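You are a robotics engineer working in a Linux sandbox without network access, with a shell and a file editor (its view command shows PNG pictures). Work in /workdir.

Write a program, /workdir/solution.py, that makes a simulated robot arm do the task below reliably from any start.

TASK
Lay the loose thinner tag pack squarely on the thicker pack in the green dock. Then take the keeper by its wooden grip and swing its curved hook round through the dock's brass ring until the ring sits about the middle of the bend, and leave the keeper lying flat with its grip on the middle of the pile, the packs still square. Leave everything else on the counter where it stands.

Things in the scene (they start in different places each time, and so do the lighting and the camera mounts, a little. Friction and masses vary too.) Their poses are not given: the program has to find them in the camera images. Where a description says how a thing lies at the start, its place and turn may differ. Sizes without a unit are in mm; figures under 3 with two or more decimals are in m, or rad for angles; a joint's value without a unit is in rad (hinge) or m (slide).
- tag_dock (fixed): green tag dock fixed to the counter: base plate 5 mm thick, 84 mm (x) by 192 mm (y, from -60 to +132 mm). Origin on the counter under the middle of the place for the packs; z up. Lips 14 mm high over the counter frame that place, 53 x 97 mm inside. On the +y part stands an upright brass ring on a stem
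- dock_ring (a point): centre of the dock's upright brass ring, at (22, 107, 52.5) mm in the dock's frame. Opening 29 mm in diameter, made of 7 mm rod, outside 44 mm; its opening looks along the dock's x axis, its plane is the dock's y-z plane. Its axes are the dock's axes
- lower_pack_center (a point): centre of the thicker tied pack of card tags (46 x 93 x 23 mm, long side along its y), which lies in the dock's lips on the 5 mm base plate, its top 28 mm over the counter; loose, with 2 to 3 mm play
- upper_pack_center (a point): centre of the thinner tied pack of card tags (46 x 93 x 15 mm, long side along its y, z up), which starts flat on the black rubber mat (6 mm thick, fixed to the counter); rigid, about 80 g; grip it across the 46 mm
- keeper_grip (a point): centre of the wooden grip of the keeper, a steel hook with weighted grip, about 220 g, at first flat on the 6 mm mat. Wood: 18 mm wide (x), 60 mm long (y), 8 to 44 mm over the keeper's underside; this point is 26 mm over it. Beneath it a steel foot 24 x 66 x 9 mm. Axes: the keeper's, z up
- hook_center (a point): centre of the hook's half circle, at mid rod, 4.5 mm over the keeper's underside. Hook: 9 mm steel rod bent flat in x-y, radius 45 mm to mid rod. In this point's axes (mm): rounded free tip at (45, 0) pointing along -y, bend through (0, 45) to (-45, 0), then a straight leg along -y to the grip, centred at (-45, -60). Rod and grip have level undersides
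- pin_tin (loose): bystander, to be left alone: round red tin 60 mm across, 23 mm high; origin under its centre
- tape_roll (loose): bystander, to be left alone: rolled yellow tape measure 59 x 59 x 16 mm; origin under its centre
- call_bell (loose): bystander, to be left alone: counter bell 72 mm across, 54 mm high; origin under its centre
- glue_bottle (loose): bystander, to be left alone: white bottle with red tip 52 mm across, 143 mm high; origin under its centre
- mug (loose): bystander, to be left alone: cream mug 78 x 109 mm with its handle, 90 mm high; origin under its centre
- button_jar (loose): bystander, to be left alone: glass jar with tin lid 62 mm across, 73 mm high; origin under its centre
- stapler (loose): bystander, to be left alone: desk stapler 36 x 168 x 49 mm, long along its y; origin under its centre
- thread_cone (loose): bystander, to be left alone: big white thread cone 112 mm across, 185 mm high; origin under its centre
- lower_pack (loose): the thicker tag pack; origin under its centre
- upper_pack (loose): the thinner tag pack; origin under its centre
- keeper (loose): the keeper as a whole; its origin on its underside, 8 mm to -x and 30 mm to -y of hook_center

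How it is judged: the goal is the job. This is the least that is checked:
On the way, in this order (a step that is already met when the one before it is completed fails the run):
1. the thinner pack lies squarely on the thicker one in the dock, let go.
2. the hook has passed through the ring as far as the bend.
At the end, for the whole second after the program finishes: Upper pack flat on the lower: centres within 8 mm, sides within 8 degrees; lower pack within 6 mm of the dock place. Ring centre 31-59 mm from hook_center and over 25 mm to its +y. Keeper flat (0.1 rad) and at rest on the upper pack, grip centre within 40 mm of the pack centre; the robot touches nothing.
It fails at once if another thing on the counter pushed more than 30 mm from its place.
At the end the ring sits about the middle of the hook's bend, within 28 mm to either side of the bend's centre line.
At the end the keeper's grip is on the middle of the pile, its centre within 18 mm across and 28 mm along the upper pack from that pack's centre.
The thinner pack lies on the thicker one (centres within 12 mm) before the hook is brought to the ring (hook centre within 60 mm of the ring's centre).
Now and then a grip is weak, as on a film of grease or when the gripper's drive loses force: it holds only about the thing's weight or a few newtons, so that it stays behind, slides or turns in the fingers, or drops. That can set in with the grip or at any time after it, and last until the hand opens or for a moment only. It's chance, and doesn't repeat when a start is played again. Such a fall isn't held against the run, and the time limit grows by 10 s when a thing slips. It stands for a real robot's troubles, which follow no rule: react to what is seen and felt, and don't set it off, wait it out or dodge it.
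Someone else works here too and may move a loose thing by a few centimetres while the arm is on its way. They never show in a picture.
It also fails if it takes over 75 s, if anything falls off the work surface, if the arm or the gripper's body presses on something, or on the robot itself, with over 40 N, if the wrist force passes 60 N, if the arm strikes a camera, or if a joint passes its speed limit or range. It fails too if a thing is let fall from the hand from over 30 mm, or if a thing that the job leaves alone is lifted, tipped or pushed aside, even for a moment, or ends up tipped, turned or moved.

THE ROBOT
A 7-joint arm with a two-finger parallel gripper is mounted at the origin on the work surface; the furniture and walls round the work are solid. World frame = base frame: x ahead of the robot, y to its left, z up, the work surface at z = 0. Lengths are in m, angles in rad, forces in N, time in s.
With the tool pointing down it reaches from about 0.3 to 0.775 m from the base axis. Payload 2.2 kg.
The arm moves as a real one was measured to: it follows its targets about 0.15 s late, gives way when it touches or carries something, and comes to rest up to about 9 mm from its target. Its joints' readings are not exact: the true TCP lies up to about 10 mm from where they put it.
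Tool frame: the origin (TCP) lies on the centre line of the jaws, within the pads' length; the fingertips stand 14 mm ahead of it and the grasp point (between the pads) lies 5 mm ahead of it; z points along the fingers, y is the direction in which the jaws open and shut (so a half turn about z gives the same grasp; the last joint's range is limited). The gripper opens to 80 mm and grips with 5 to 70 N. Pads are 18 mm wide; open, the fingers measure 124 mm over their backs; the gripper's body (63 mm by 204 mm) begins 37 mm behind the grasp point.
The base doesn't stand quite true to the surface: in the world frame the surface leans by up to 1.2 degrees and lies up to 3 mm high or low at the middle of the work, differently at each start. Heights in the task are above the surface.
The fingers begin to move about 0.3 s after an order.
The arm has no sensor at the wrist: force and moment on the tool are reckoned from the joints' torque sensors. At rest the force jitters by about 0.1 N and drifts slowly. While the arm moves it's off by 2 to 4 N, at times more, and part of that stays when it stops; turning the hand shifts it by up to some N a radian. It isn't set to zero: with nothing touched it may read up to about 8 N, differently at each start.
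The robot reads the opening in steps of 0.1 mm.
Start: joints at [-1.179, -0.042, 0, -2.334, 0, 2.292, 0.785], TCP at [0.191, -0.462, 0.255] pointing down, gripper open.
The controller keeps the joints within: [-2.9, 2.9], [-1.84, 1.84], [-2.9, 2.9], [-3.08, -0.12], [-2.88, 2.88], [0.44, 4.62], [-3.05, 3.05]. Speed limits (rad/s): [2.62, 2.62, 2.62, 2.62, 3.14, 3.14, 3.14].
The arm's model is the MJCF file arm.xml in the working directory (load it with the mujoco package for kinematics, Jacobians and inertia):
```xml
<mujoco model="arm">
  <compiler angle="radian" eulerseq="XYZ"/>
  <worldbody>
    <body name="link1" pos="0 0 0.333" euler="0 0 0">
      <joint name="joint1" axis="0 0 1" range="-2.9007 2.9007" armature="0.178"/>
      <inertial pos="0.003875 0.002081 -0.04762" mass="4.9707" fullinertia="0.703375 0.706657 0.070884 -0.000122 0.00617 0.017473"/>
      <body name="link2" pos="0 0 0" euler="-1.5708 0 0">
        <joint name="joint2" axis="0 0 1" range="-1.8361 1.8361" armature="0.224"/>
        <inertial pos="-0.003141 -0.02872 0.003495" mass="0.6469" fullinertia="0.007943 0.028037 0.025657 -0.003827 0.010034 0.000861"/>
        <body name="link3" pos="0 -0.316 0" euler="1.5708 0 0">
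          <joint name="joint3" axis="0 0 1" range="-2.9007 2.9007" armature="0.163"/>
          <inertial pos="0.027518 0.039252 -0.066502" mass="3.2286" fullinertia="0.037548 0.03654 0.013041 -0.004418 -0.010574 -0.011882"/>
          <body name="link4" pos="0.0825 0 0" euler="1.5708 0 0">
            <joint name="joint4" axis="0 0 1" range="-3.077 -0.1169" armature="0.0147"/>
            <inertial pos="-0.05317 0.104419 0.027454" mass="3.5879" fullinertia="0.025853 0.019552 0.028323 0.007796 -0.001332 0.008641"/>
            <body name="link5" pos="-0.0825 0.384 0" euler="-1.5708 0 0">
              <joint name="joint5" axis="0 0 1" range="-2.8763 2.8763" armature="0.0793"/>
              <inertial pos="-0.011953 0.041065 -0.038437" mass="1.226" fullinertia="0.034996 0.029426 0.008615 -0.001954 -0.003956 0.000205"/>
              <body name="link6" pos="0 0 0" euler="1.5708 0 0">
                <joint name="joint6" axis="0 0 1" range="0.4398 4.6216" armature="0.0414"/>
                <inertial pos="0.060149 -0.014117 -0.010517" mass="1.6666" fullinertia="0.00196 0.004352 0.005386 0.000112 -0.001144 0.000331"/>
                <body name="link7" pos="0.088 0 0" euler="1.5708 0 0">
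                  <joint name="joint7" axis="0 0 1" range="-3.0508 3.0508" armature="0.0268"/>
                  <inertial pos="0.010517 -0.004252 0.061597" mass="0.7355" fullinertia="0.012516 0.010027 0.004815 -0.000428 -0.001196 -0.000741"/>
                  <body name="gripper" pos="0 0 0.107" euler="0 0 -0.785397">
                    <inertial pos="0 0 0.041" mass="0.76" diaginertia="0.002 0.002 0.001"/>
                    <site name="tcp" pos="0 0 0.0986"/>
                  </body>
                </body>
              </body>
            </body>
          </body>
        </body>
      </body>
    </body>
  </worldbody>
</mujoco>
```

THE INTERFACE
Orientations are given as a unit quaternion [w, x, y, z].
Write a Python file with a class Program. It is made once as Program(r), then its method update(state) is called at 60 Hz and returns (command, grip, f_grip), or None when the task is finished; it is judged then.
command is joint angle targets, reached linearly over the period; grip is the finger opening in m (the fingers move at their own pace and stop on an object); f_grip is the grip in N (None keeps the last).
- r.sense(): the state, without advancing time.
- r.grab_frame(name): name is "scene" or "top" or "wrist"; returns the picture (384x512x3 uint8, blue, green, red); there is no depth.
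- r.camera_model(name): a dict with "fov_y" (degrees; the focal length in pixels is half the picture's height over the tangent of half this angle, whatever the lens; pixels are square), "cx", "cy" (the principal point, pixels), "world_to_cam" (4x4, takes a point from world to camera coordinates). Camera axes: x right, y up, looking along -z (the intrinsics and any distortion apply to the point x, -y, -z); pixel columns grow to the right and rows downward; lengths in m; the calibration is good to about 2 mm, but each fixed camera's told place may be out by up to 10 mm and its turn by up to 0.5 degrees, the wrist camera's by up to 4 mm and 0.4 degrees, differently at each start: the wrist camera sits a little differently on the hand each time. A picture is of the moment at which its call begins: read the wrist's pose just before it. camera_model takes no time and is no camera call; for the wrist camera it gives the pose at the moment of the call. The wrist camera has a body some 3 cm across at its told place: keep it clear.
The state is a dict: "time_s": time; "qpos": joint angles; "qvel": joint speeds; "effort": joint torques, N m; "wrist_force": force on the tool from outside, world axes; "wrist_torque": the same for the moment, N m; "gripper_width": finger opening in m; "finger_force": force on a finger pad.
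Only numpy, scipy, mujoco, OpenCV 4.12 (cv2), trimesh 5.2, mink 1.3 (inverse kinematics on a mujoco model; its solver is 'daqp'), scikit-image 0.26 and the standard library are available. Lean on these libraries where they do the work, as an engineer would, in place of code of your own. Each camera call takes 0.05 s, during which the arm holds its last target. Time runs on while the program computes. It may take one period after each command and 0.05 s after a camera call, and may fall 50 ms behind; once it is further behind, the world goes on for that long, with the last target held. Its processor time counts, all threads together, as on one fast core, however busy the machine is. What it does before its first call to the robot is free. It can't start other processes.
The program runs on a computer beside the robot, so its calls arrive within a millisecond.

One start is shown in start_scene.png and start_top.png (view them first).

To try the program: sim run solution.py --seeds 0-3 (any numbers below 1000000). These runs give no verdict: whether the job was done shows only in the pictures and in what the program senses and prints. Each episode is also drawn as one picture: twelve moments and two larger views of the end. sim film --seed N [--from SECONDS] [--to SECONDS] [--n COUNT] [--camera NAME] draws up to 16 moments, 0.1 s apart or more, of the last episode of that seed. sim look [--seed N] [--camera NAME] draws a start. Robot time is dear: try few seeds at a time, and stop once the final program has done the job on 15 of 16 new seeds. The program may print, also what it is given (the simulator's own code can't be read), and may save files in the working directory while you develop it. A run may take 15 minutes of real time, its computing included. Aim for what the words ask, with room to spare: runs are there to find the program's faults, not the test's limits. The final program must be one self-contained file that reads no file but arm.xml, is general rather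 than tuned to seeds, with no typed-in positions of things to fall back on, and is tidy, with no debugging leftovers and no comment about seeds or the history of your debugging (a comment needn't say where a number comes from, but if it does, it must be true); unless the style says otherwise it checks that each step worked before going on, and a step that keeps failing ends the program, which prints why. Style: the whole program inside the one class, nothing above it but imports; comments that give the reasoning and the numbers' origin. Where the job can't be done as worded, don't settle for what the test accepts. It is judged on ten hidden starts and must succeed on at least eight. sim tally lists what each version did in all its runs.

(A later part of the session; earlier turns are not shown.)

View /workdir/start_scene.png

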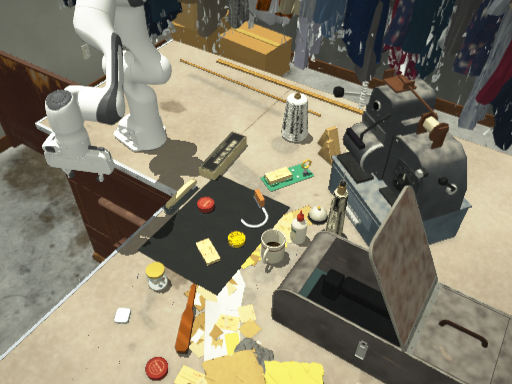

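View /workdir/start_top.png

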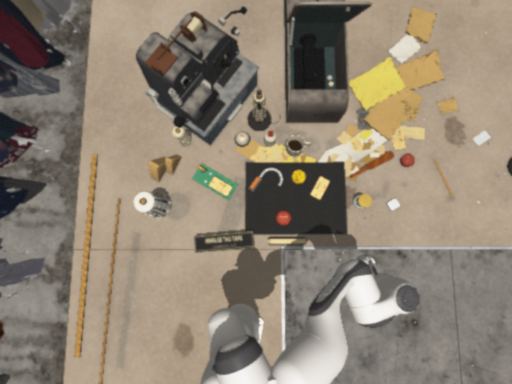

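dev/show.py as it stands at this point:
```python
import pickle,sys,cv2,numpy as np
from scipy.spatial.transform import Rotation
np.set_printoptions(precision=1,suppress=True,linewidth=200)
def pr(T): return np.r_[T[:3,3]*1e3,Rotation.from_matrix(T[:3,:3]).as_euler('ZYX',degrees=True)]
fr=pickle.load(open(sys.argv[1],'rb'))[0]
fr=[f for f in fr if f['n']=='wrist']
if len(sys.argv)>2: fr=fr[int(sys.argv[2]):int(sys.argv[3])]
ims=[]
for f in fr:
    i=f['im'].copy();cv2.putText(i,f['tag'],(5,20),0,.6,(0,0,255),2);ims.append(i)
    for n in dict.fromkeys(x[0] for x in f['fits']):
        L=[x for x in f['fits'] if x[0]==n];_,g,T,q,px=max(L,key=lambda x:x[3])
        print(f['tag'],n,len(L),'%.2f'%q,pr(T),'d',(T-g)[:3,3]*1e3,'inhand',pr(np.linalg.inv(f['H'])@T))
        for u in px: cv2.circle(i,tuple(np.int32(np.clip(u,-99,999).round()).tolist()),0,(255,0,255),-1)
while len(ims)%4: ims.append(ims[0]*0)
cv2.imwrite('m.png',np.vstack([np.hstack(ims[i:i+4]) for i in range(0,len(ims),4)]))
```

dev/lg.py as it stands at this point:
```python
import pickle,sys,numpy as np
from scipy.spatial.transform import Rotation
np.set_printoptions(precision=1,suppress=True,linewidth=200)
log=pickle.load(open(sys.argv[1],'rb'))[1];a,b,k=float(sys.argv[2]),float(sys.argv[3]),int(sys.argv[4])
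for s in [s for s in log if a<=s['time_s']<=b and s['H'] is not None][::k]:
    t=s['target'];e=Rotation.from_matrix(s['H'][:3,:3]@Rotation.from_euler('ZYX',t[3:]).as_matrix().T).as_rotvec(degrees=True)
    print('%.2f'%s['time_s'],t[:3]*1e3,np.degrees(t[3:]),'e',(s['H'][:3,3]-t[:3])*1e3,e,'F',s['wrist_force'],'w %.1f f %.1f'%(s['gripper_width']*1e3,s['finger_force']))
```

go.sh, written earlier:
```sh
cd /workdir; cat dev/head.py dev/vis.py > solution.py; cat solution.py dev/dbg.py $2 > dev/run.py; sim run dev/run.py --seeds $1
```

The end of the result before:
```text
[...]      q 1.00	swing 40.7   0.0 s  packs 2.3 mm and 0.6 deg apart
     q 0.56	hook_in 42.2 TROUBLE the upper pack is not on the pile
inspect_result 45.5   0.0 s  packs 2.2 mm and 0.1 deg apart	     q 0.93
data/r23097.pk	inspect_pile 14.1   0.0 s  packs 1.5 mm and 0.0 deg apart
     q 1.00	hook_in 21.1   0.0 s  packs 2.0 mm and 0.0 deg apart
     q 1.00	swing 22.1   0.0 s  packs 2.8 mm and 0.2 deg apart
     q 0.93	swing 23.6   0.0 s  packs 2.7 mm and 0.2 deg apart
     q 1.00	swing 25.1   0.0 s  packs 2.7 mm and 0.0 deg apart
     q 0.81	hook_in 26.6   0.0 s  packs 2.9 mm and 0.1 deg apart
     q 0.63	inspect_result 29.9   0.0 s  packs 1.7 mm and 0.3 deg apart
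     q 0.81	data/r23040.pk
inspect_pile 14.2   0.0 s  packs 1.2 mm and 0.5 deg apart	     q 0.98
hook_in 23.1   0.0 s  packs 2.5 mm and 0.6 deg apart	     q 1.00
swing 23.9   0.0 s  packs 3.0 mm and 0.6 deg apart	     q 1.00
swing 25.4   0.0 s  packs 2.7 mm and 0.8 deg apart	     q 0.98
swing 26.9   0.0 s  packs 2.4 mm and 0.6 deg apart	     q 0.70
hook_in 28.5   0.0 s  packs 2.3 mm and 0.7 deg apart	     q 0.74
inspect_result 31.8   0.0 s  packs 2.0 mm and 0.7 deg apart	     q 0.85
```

```bash
cd /workdir; sh dev/go.sh 15,101,103,198,200-203 | grep -v drawn
```

```text
seed 15: ran (33.93 s, 1.05 s of it while the program computed)
  peaks (forces smoothed over 0.04 s; joint_speed as a share of its limit): {'wrist_N': 5.19, 'joint_speed': 0.65}
  printed:
     14.3 s  packs 2.9 mm and 0.4 deg apart
     23.8 s  packs 3.6 mm and 0.6 deg apart
     32.6 s  packs 3.1 mm and 0.4 deg apart
     32.6 s  ring at [-1.8 45.9  3.9] mm from the hook's centre, grip at [-2.1 -1.2] mm on the pile, keeper leans 0.009 rad
     32.6 s  done
    data/r23437.pk
seed 101: ran (54.53 s, 1.44 s of it while the program computed)
  peaks (forces smoothed over 0.04 s; joint_speed as a share of its limit): {'wrist_N': 4.77, 'joint_speed': 0.69}
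  printed:
      8.5 s  trouble: the upper slipped out of the fingers
     20.2 s  packs 1.2 mm and 0.4 deg apart
     23.0 s  no room for the hand beside the keeper: moving it by the grip's ends first
     44.1 s  packs 1.4 mm and 0.5 deg apart
     52.9 s  packs 1.8 mm and 1.0 deg apart
     52.9 s  ring at [-1.3 46.3  5. ] mm from the hook's centre, grip at [-2.6 -4.1] mm on the pile, keeper leans 0.012 rad
     52.9 s  done
    data/r23461.pk
seed 103: ran (32.65 s, 1.63 s of it while the program computed)
  peaks (forces smoothed over 0.04 s; joint_speed as a share of its limit): {'wrist_N': 4.44, 'joint_speed': 0.59}; upsets: ['upper_pack was moved 18 mm at 2.1 s']
  printed:
     13.8 s  packs 2.2 mm and 0.1 deg apart
     22.1 s  packs 3.1 mm and 0.2 deg apart
     30.8 s  packs 1.5 mm and 0.4 deg apart
     30.8 s  ring at [-2.1 46.7  4.5] mm from the hook's centre, grip at [-4.4 -4.8] mm on the pile, keeper leans 0.033 rad
     30.8 s  done
    data/r23429.pk
seed 198: ran (43.26 s, 1.32 s of it while the program computed)
  peaks (forces smoothed over 0.04 s; joint_speed as a share of its limit): {'wrist_N': 5.43, 'joint_speed': 0.74}
  printed:
     12.9 s  packs 1.2 mm and 0.1 deg apart
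     15.1 s  no room for the hand beside the keeper: moving it by the grip's ends first
     32.9 s  packs 1.8 mm and 0.1 deg apart
     41.7 s  packs 4.8 mm and 0.2 deg apart
     41.7 s  ring at [-2.1 46.1  5.4] mm from the hook's centre, grip at [ 3. 10.] mm on the pile, keeper leans 0.010 rad
     41.7 s  done
    data/r23439.pk
seed 200: stopped at 85.00 s: out of time (85.0 s, 1.6 s of it while the program computed)
  peaks (forces smoothed over 0.04 s; joint_speed as a share of its limit): {'wrist_N': 5.43, 'joint_speed': 0.71}
  printed:
     14.4 s  packs 1.8 mm and 0.3 deg apart
     22.1 s  packs 2.0 mm and 0.3 deg apart
     30.9 s  trouble: packs 1.9 mm and 0.4 deg apart
     47.1 s  trouble: the upper is not between the fingers
     51.1 s  trouble: the upper is not between the fingers
     55.1 s  trouble: the upper is not between the fingers
     65.1 s  packs 2.5 mm and 0.5 deg apart
     72.3 s  packs 2.9 mm and 0.6 deg apart
    data/r23529.pk
     81.4 s  trouble: packs 2.0 mm and 0.3 deg apart
seed 201: ran (74.15 s, 1.63 s of it while the program computed)
  peaks (forces smoothed over 0.04 s; joint_speed as a share of its limit): {'wrist_N': 7.86, 'joint_speed': 0.65}
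  printed:
     13.9 s  packs 2.3 mm and 0.3 deg apart
     24.3 s  packs 2.5 mm and 0.2 deg apart
     33.2 s  trouble: packs 1.8 mm and 3.4 deg apart
     56.0 s  packs 4.3 mm and 0.6 deg apart
     63.8 s  packs 3.8 mm and 1.6 deg apart
     72.6 s  packs 3.1 mm and 0.0 deg apart
     72.6 s  ring at [-1.6 45.8  4.1] mm from the hook's centre, grip at [-5.3 -2.2] mm on the pile, keeper leans 0.011 rad
     72.6 s  done
    data/r23524.pk
seed 202: ran (47.28 s, 1.45 s of it while the program computed)
  peaks (forces smoothed over 0.04 s; joint_speed as a share of its limit): {'wrist_N': 7.17, 'joint_speed': 0.71}
  printed:
     14.5 s  packs 0.7 mm and 0.1 deg apart
     23.7 s  packs 1.3 mm and 0.0 deg apart
     32.6 s  trouble: packs 0.7 mm and 1.0 deg apart
     44.4 s  trouble: the place is out of reach
     44.9 s  trouble while recovering: the place is out of reach
     45.4 s  trouble while recovering: the place is out of reach
     45.9 s  trouble while recovering: the place is out of reach
     45.9 s  giving up: the hand cannot be freed
    data/r23498.pk
seed 203: ran (32.69 s, 1.26 s of it while the program computed)
  peaks (forces smoothed over 0.04 s; joint_speed as a share of its limit): {'wrist_N': 5.01, 'joint_speed': 0.57}; upsets: ['upper_pack was moved 23 mm at 4.0 s']
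  printed:
     13.5 s  packs 1.3 mm and 0.2 deg apart
     22.5 s  packs 1.3 mm and 0.2 deg apart
     31.2 s  packs 3.2 mm and 0.3 deg apart
     31.2 s  ring at [-1.3 45.1  4. ] mm from the hook's centre, grip at [-2.4 -7.1] mm on the pile, keeper leans 0.012 rad
     31.2 s  done
    data/r23507.pk
8 run
```

```bash
cd /workdir; for f in r23498 r23524 r23439; do echo $f; python dev/show.py data/$f.pk | grep -E 'inspect|swing|hook_in' | head -24; done; python dev/show.py data/r23498.pk | tail -5;  python dev/lg.py data/r23498.pk 40 46 8; python dev/show.py data/r23529.pk 15 35
```

View /workdir/m.png

```text
r23498
hook_in 23.7 keeper 1 0.95 [537.2 134.6 109.1 108.1   0.1  -0.5] d [ 0.  -0.3 -0.3] inhand [-16.4   1.9 -31.  -89.7   0.3  -0.4]
hook_in 23.7 dock 1 0.82 [510.5 108.4   1.   27.9  -0.1  -0.5] d [5.2 4.  1. ] inhand [  17.1   19.2 -139.  -169.8    0.    -0.7]
hook_in 23.7 upper 1 0.97 [511.4 107.3  26.8  28.2  -0.2  -0.4] d [ 0.6 -0.5 -0.9] inhand [  16.5   20.4 -113.1 -169.5   -0.1   -0.6]
swing 24.6 keeper 1 1.00 [543.1 140.   50.5 107.9   0.4  -0.1] d [-0.1 -0.1  0. ] inhand [-16.3   2.  -30.9 -89.8   0.5  -0.3]
swing 24.6 dock 1 0.74 [509.9 109.4   1.3  28.    0.1  -0.5] d [-0.6  1.   0.3] inhand [  24.4   21.1  -80.2 -169.8   -0.    -0.6]
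swing 26.1 keeper 1 0.94 [560.9 135.1  48.9  96.2   0.7   0.1] d [-0.  -0.1  0. ] inhand [-16.3   2.1 -30.9 -89.8   0.5  -0.3]
swing 26.1 dock 1 0.73 [509.5 108.3   1.   28.    0.2  -0.5] d [-0.4 -1.2 -0.3] inhand [  37.4   23.3  -79.3 -158.    -0.1   -0.5]
swing 27.6 keeper 1 0.93 [539.9 110.5  50.4  67.5   0.7  -0.3] d [ 0.1 -0.   0.1] inhand [-16.3   2.1 -30.9 -89.8   0.6  -0.3]
swing 27.6 dock 1 0.87 [508.1 106.9   0.8  28.1   0.3  -0.5] d [-1.4 -1.4 -0.2] inhand [  11.6   17.7  -80.5 -129.2    0.3   -0.5]
hook_in 29.2 keeper 1 0.95 [509.3 102.6  50.3  39.4   0.4  -0.3] d [-0.1  0.   0.1] inhand [-16.2   2.2 -30.8 -89.9   0.8  -0.3]
hook_in 29.2 dock 1 0.90 [506.5 106.3   0.7  28.1   0.   -0.5] d [-1.6 -0.6 -0.1] inhand [ -11.5    2.3  -80.4 -101.1    0.4   -0.6]
inspect_result 32.6 keeper 1 0.94 [507.9  98.8  44.1  38.8   0.3  -0.3] d [-0.1 -3.4 -0.6] inhand [   4.1    1.5 -145.8  -79.7    0.3   -0.2]
inspect_result 32.6 dock 1 0.89 [506.4 103.4   0.5  27.9  -0.1  -0.6] d [-0.1 -2.9 -0.1] inhand [   8.9    0.6 -189.4  -90.6   -0.2   -0.4]
inspect_result 32.6 upper 25 1.00 [506.2 103.5  31.8  27.2   2.    7.2] d [  2.9  -2.8 -11.8] inhand [   9.     0.7 -158.2  -91.3    2.     7.3]
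r23524
hook_in 24.3 keeper 1 0.70 [606.4 109.  111.6  84.2   0.5  -1.8] d [-0.1 -0.1  0.1] inhand [ -0.5   1.2 -29.9 -90.2   0.4  -0.3]
hook_in 24.3 dock 1 0.78 [567.3  96.5   1.6   4.5  -1.1  -0.2] d [1.9 0.2 1. ] inhand [  40.1   17.3 -138.8 -169.9    0.4    0.2]
hook_in 24.3 upper 1 1.00 [569.5  95.3  27.6   4.7  -1.1  -0. ] d [ 0.2 -0.5 -0.5] inhand [  37.1   18.3 -112.8 -169.7    0.5    0.3]
swing 25.3 keeper 1 0.85 [609.2 111.4  51.9  84.6  -0.   -1.2] d [0.1 0.  0. ] inhand [ -0.6   1.2 -29.9 -90.1   0.4  -0.4]
swing 25.3 dock 1 0.76 [566.7  97.5   1.8   4.6  -0.8  -0. ] d [-0.6  1.   0.2] inhand [  41.1   19.3  -79.3 -170.    -0.    -0.3]
swing 26.7 keeper 1 0.94 [623.  100.9  50.3  73.1  -0.2  -0.7] d [-0.1  0.1  0.1] inhand [ -0.5   1.1 -29.8 -90.    0.5  -0.5]
swing 26.7 dock 1 0.66 [566.4  97.2   1.2   4.7  -0.9  -0. ] d [-0.3 -0.3 -0.6] inhand [  52.8   21.6  -78.4 -158.4   -0.4   -0.6]
swing 28.2 keeper 1 0.93 [593.9  86.9  51.2  44.   -0.6  -0.8] d [-0.1 -0.1  0.2] inhand [ -0.5   1.2 -29.6 -90.1   0.5  -0.6]
swing 28.2 dock 1 0.82 [565.7  97.3   1.    4.7  -0.9  -0.1] d [-0.7  0.1 -0.2] inhand [  26.8   15.2  -79.4 -129.4    0.1   -0.6]
hook_in 29.8 keeper 1 0.93 [564.3  92.5  50.6  16.3  -1.   -0.2] d [ 0.2 -0.2  0.1] inhand [ -0.7   1.1 -29.5 -89.8   0.4  -0.8]
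hook_in 29.8 dock 1 0.97 [565.2  97.9   1.1   4.7  -1.   -0.1] d [-0.6  0.6  0.1] inhand [   3.8   -0.1  -79.  -101.5    0.3   -0.9]
inspect_result 33.2 keeper 1 0.95 [564.4  90.   44.5  15.1  -0.6   0. ] d [ 0.3 -2.3 -0.7] inhand [   1.     1.  -145.5  -79.5   -0.6    0.2]
inspect_result 33.2 dock 1 0.89 [566.1  94.8   0.9   4.6  -1.2  -0.1] d [ 0.9 -3.1 -0.2] inhand [   5.7   -1.1 -189.1  -90.    -1.2    0. ]
inspect_result 33.2 upper 25 0.96 [566.7  95.8  29.    8.   -6.7  -9.8] d [-13.5  -9.8 -14.9] inhand [   6.6   -1.8 -161.   -86.6   -6.7   -9.6]
hook_in 63.8 keeper 1 0.82 [605.1 111.6 111.4  84.3   0.   -1.4] d [-0.  -0.2 -0.4] inhand [-15.9   1.  -31.3 -90.1   0.   -0.1]
hook_in 63.8 dock 1 0.81 [567.5  96.7   1.6   4.5  -1.   -0. ] d [2.1 0.6 1.1] inhand [  22.5   19.5 -140.3 -169.9    0.2    0.2]
hook_in 63.8 upper 1 1.00 [567.9  99.9  27.7   2.9  -1.    0.2] d [-0.4 -0.4 -1.5] inhand [  21.8   16.2 -114.3 -171.5    0.2    0.4]
swing 64.8 keeper 1 0.99 [609.3 111.9  51.8  84.4   0.2  -0.7] d [-0.1 -0.1 -0.1] inhand [-15.8   1.1 -31.4 -90.2   0.3   0.1]
swing 64.8 dock 1 0.74 [566.9  97.8   2.    4.7  -0.7   0.1] d [-0.6  1.1  0.4] inhand [  25.8   19.1  -80.5 -170.     0.1    0.2]
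swing 66.2 keeper 1 0.95 [623.4 100.9  50.3  73.1  -0.3  -0.5] d [-0.1 -0.  -0. ] inhand [-15.7   1.1 -31.4 -90.2   0.4   0.2]
swing 66.2 dock 1 0.71 [566.5  97.3   1.5   4.7  -0.7   0. ] d [-0.4 -0.5 -0.5] inhand [  38.3   21.4  -79.3 -158.6    0.2   -0.4]
swing 67.7 keeper 1 0.94 [594.4  86.2  51.2  43.9  -0.4  -0.4] d [-0.1 -0.1  0. ] inhand [-15.7   1.2 -31.4 -90.3   0.6   0.1]
swing 67.7 dock 1 0.87 [565.8  97.5   1.5   4.7  -0.7  -0. ] d [-0.7  0.2 -0.1] inhand [  12.7   14.7  -80.6 -129.5    0.4   -0.2]
hook_in 69.2 keeper 1 0.93 [564.5  92.5  50.9  16.2  -0.7  -0.2] d [-0.1 -0.1  0.1] inhand [-15.7   1.3 -31.3 -90.3   0.6   0.1]
r23439
hook_in 32.9 keeper 1 0.89 [540.   91.9 115.7  80.2  -0.4  -1.8] d [ 0.  -0.1  0.2] inhand [-16.6   0.4 -29.6 -89.6   0.   -0.7]
hook_in 32.9 dock 1 0.82 [501.6  81.    5.4  -0.   -1.1   0.2] d [3.2 1.1 0.9] inhand [  21.4   18.7 -139.1 -169.8    0.    -0. ]
hook_in 32.9 upper 1 1.00 [502.7  79.4  31.6 179.6   1.1  -0.3] d [ 0.1 -0.7 -1.5] inhand [  19.5   19.9 -113.     9.8    0.    -0. ]
swing 33.8 keeper 1 0.99 [544.1  92.4  55.9  79.8  -0.2  -1. ] d [-0.2 -0.1  0.2] inhand [-16.4   0.5 -29.4 -89.8   0.2  -0.7]
swing 33.8 dock 1 0.75 [500.9  81.9   5.6   0.1  -0.8   0.4] d [-0.6  0.9  0.2] inhand [  24.4   19.   -79.3 -169.4   -0.4   -0. ]
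swing 35.2 keeper 1 0.95 [557.1  79.7  54.4  68.6  -0.5  -0.6] d [-0.1 -0.1  0.2] inhand [-16.3   0.6 -29.2 -89.8   0.2  -0.8]
swing 35.2 dock 1 0.69 [500.6  81.3   5.    0.2  -0.7   0.4] d [-0.4 -0.6 -0.7] inhand [  36.6   20.5  -78.6 -158.2   -0.6   -0.4]
swing 36.8 keeper 1 0.91 [527.7  66.6  54.6  39.5  -0.7  -0.2] d [ 0.  -0.1  0. ] inhand [-16.4   0.6 -29.2 -89.9   0.3  -0.9]
swing 36.8 dock 1 0.88 [499.7  81.1   5.    0.3  -0.7   0.4] d [-0.8 -0.2 -0. ] inhand [  12.    13.9  -78.9 -129.1   -0.3   -0.7]
hook_in 38.3 keeper 1 0.87 [498.3  75.6  54.3  11.9  -0.9   0.1] d [ 0.1 -0.1  0.1] inhand [-16.6   0.5 -29.1 -89.7   0.1  -1. ]
hook_in 38.3 dock 1 0.90 [499.   81.4   4.9   0.3  -0.9   0.4] d [-0.8  0.3 -0.1] inhand [ -12.1   -0.5  -78.7 -101.4   -0.1   -0.9]
inspect_result 41.7 keeper 1 0.95 [497.6  72.7  47.   10.7  -0.7   0.4] d [-0.2 -2.8 -1.5] inhand [   2.4    1.1 -143.1  -79.5   -0.7    0.5]
inspect_result 41.7 dock 1 0.88 [499.3  78.1   4.7   0.2  -1.2   0.4] d [ 0.4 -3.2 -0.2] inhand [   7.8   -0.6 -185.4  -90.1   -1.1    0.4]
inspect_result 41.7 upper 20 1.00 [500.9  82.6  26.9  -0.4  -1.1  15.1] d [ 0.5  2.1 -5.8] inhand [  12.2   -2.2 -163.2  -90.7   -1.1   15.2]
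inspect_result 32.6 upper 25 1.00 [506.2 103.5  31.8  27.2   2.    7.2] d [  2.9  -2.8 -11.8] inhand [   9.     0.7 -158.2  -91.3    2.     7.3]
find 33.7 keeper 1 0.96 [508.6  99.6  43.6  38.9   0.4  -0.3] d [ 0.7  0.7 -0.5] inhand [ -17.1    0.3 -132.4  -89.7    0.2   -0.2]
pick 34.3 keeper 1 0.97 [508.2 100.8  44.6  39.    0.8  -0.1] d [-0.4  1.2  0.9] inhand [-14.8   1.3 -79.1 -89.9   0.4   0. ]
pick 35.7 keeper 1 0.95 [507.9 101.7  44.6  39.2   0.9  -0.2] d [-0.3  0.9  0.1] inhand [-14.9   1.4 -29.9 -89.9   0.1  -0.1]
pick 36.9 keeper 1 0.94 [508.7 101.6  47.5  39.4   0.8  -0.5] d [ 0.1 -0.2 -0.1] inhand [-15.3   1.8 -30.  -89.8   0.2  -0.3]
40.04 [524.2 131.6 125.6] [197.7  -0.1   0.4] e [0.2 1.4 0.9] [ 0.3 -0.  -0.3] F [ 1.1 -5.3 -0.1] w 17.7 f 59.8
40.44 [529.5  33.8 125.6] [208.1  -0.2   0.1] e [-1.1 27.7 -0.3] [ 0.2  0.1 -3.4] F [ 1.  -2.6  0.6] w 17.7 f 59.8
40.84 [535.7 -80.5 125.6] [220.1  -0.3  -0.1] e [-2.3 17.1 -4. ] [ 0.3  0.4 -1.6] F [ 0.2 -4.5  0.6] w 17.7 f 59.8
41.24 [536.1 -87.  122.2] [220.8  -0.3  -0.2] e [-0.7  0.5  2. ] [ 0.2  0.1 -0.1] F [ 0.1 -2.3  2. ] w 17.7 f 59.8
41.64 [536.1 -87.   90.9] [220.8  -0.3  -0.2] e [-0.9 -0.2  8. ] [-0.   0.   0.1] F [ 0.5 -3.9  3.1] w 17.7 f 59.8
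42.04 [536.1 -87.   58.9] [220.8  -0.3  -0.2] e [0.1 0.4 6.8] [0. 0. 0.] F [ 0.8 -3.1  2. ] w 17.7 f 59.8
42.44 [536.1 -87.   47.2] [220.8  -0.3  -0.2] e [-0.2  0.3  0. ] [ 0.   0.1 -0. ] F [-0.1 -3.6  1.4] w 17.7 f 59.8
42.84 [536.1 -87.   41.3] [220.8  -0.3  -0.2] e [-0.2  0.8  1.7] [-0.   0.1  0. ] F [-0.  -3.4  1.1] w 17.7 f 59.8
43.24 [536.1 -87.   36.6] [220.8  -0.3  -0.2] e [-0.   0.4  1. ] [-0.2  0.1  0. ] F [-1.7 -2.7  6.1] w 17.7 f 59.8
43.64 [536.1 -87.   36.6] [220.8  -0.3  -0.2] e [-0.2  0.1  0.9] [-0.2  0.1 -0. ] F [ 0.4 -4.   2.5] w 31.7 f 0.0
44.04 [536.1 -87.   52.6] [220.8  -0.3  -0.2] e [ -0.   -0.  -10.7] [-0.1  0.  -0.1] F [ 0.5 -3.9 -0. ] w 44.0 f 0.0
44.44 [536.1 -87.   76.6] [220.8  -0.3  -0.2] e [ 1.2 -0.4 -1.1] [ 0.1 -0.2 -0. ] F [-0.  -4.5  0.2] w 44.0 f 0.0
44.84 [536.1 -87.   76.6] [220.8  -0.3  -0.2] e [ 1.  -0.4 -0.8] [ 0.1 -0.2 -0. ] F [ 0.1 -4.6  0.4] w 51.6 f 0.0
45.24 [536.1 -87.   76.6] [220.8  -0.3  -0.2] e [ 0.8 -0.3 -0.8] [ 0.1 -0.1 -0. ] F [ 0.2 -4.6  0.5] w 64.4 f 0.0
45.64 [536.1 -87.   76.6] [220.8  -0.3  -0.2] e [ 0.6 -0.3 -0.4] [ 0.  -0.2  0. ] F [ 0.4 -4.5  0.4] w 79.7 f 0.0
hook_in 27.6 keeper 1 0.94 [533.9 102.8  51.9  -4.5  -0.7  -0.7] d [ 0.  -0.1  0.2] inhand [-16.3   1.3 -27.4 -89.6   1.   -1. ]
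hook_in 27.6 dock 1 0.90 [537.  107.4   2.4 -16.1  -1.1  -0.4] d [0.1 0.9 0.1] inhand [ -11.7    0.   -76.9 -101.1    0.6   -1.1]
inspect_result 30.9 keeper 1 0.95 [534.2 101.2  45.7  -5.5  -0.8  -0.3] d [ 0.1 -1.9  0.3] inhand [   2.4    0.2 -144.2  -79.6   -0.7   -0.2]
inspect_result 30.9 dock 1 0.89 [537.1 104.9   1.9 -16.1  -1.4  -0.5] d [ 0.1 -2.5 -0.5] inhand [   6.8   -1.6 -188.   -90.2   -1.3   -0.3]
inspect_result 30.9 upper 25 1.00 [537.3 103.3  29.8 163.3   0.5  -7.4] d [ -0.8  -4.4 -15.2] inhand [   5.3   -2.2 -160.2   89.1    0.5   -7.5]
find 32.0 keeper 1 0.95 [534.3 101.4  45.6  -5.2  -0.7  -0.2] d [ 0.1  0.3 -0.1] inhand [ -13.5    0.5 -131.   -89.6   -0.7   -0. ]
pick 32.6 keeper 1 0.95 [534.2 102.4  45.9  -5.1  -0.4  -0.1] d [-0.1  0.9  0.3] inhand [-15.4   1.4 -79.3 -89.7   0.1  -0.1]
pick 34.0 keeper 1 0.95 [534.1 103.1  45.9  -4.9  -0.4  -0.1] d [-0.1  0.8 -0. ] inhand [-15.7   1.2 -30.  -89.8   0.   -0.1]
pick 35.2 keeper 1 0.95 [534.8 102.9  47.3  -4.7  -0.3  -0.3] d [-0.  -0.2 -0.3] inhand [-15.9   1.  -30.3 -89.5   0.2  -0.3]
find 44.9 upper 1 1.00 [536.8 102.7  28.2 162.9   0.6  -7.3] d [-0.5 -0.7 -1.6] inhand [   2.3    1.  -147.5   89.5    0.5   -7.2]
pick 45.7 upper 1 1.00 [537.3 108.   29.  161.7   0.6  -7.3] d [0.5 5.3 0.8] inhand [  4.9   1.6 -68.5  88.8   0.2   0.1]
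pick 47.1 upper 1 0.52 [536.2 108.7  26.2 161.    0.6  -7.2] d [-1.2  0.7 -2.8] inhand [  0.    2.5 -21.3  89.4   0.1   0.1]
find 48.9 upper 1 0.96 [537.1 102.8  28.9 163.1   0.6  -7.3] d [-0.3 -5.2 -0.1] inhand [  -1.9   -1.4 -147.6   91.3    0.5   -7.3]
pick 49.7 upper 1 0.98 [537.4 107.8  29.4 161.7   0.6  -7.2] d [0.3 5.  0.5] inhand [  4.8   2.1 -68.6  88.6   0.2  -0. ]
pick 51.1 upper 1 0.48 [535.9 108.6  25.8 161.    0.6  -7.1] d [-1.5  0.8 -3.6] inhand [ -0.2   2.8 -22.   89.4   0.1   0.1]
find 52.9 upper 1 1.00 [537.1 102.8  28.8 163.2   0.6  -7.2] d [-0.3 -5.  -0.7] inhand [  -1.8   -1.4 -147.7   91.4    0.5   -7.2]
pick 53.7 upper 1 1.00 [537.4 108.   29.2 161.8   0.6  -7.2] d [0.3 5.2 0.5] inhand [  4.9   2.2 -68.6  88.5   0.2  -0. ]
pick 55.1 upper 1 0.52 [536.3 108.7  26.6 160.9   0.6  -7.1] d [-1.1  0.8 -2.7] inhand [  0.1   2.4 -21.1  89.3   0.1   0.1]
find 56.9 upper 1 0.96 [537.1 102.9  29.  163.    0.5  -7.1] d [-0.3 -5.  -0.2] inhand [  -1.8   -1.5 -147.4   91.3    0.5   -7.1]
pick 57.7 upper 1 0.94 [537.4 108.   29.2 161.8   0.5  -7.1] d [0.3 5.1 0.2] inhand [  4.7   2.2 -68.9  88.7   0.2  -0. ]
pick 59.1 upper 1 0.56 [536.2 108.7  26.3 161.1   0.6  -7. ] d [-1.2  0.7 -2.9] inhand [ -0.1   2.5 -21.4  89.4   0.1   0.1]
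pick 60.4 upper 1 0.87 [536.5 109.1  44.2 161.6   0.7  -6.9] d [-2.1 -0.5 -0.9] inhand [ -1.3   2.9 -22.1  89.7   0.1   0.3]
stack 61.4 upper 1 1.00 [536.5 104.   72.7 163.6   1.5   0.8] d [ 1.2 -0.3 -1.3] inhand [ -1.3   1.7 -23.5  89.7   0.3   0.7]
stack 61.4 dock 1 0.67 [536.5 105.7   2.  -16.1  -1.6  -0.4] d [-0.6  0.8  0.1] inhand [  0.6   3.8 -94.  -90.   -0.3  -0.2]
```

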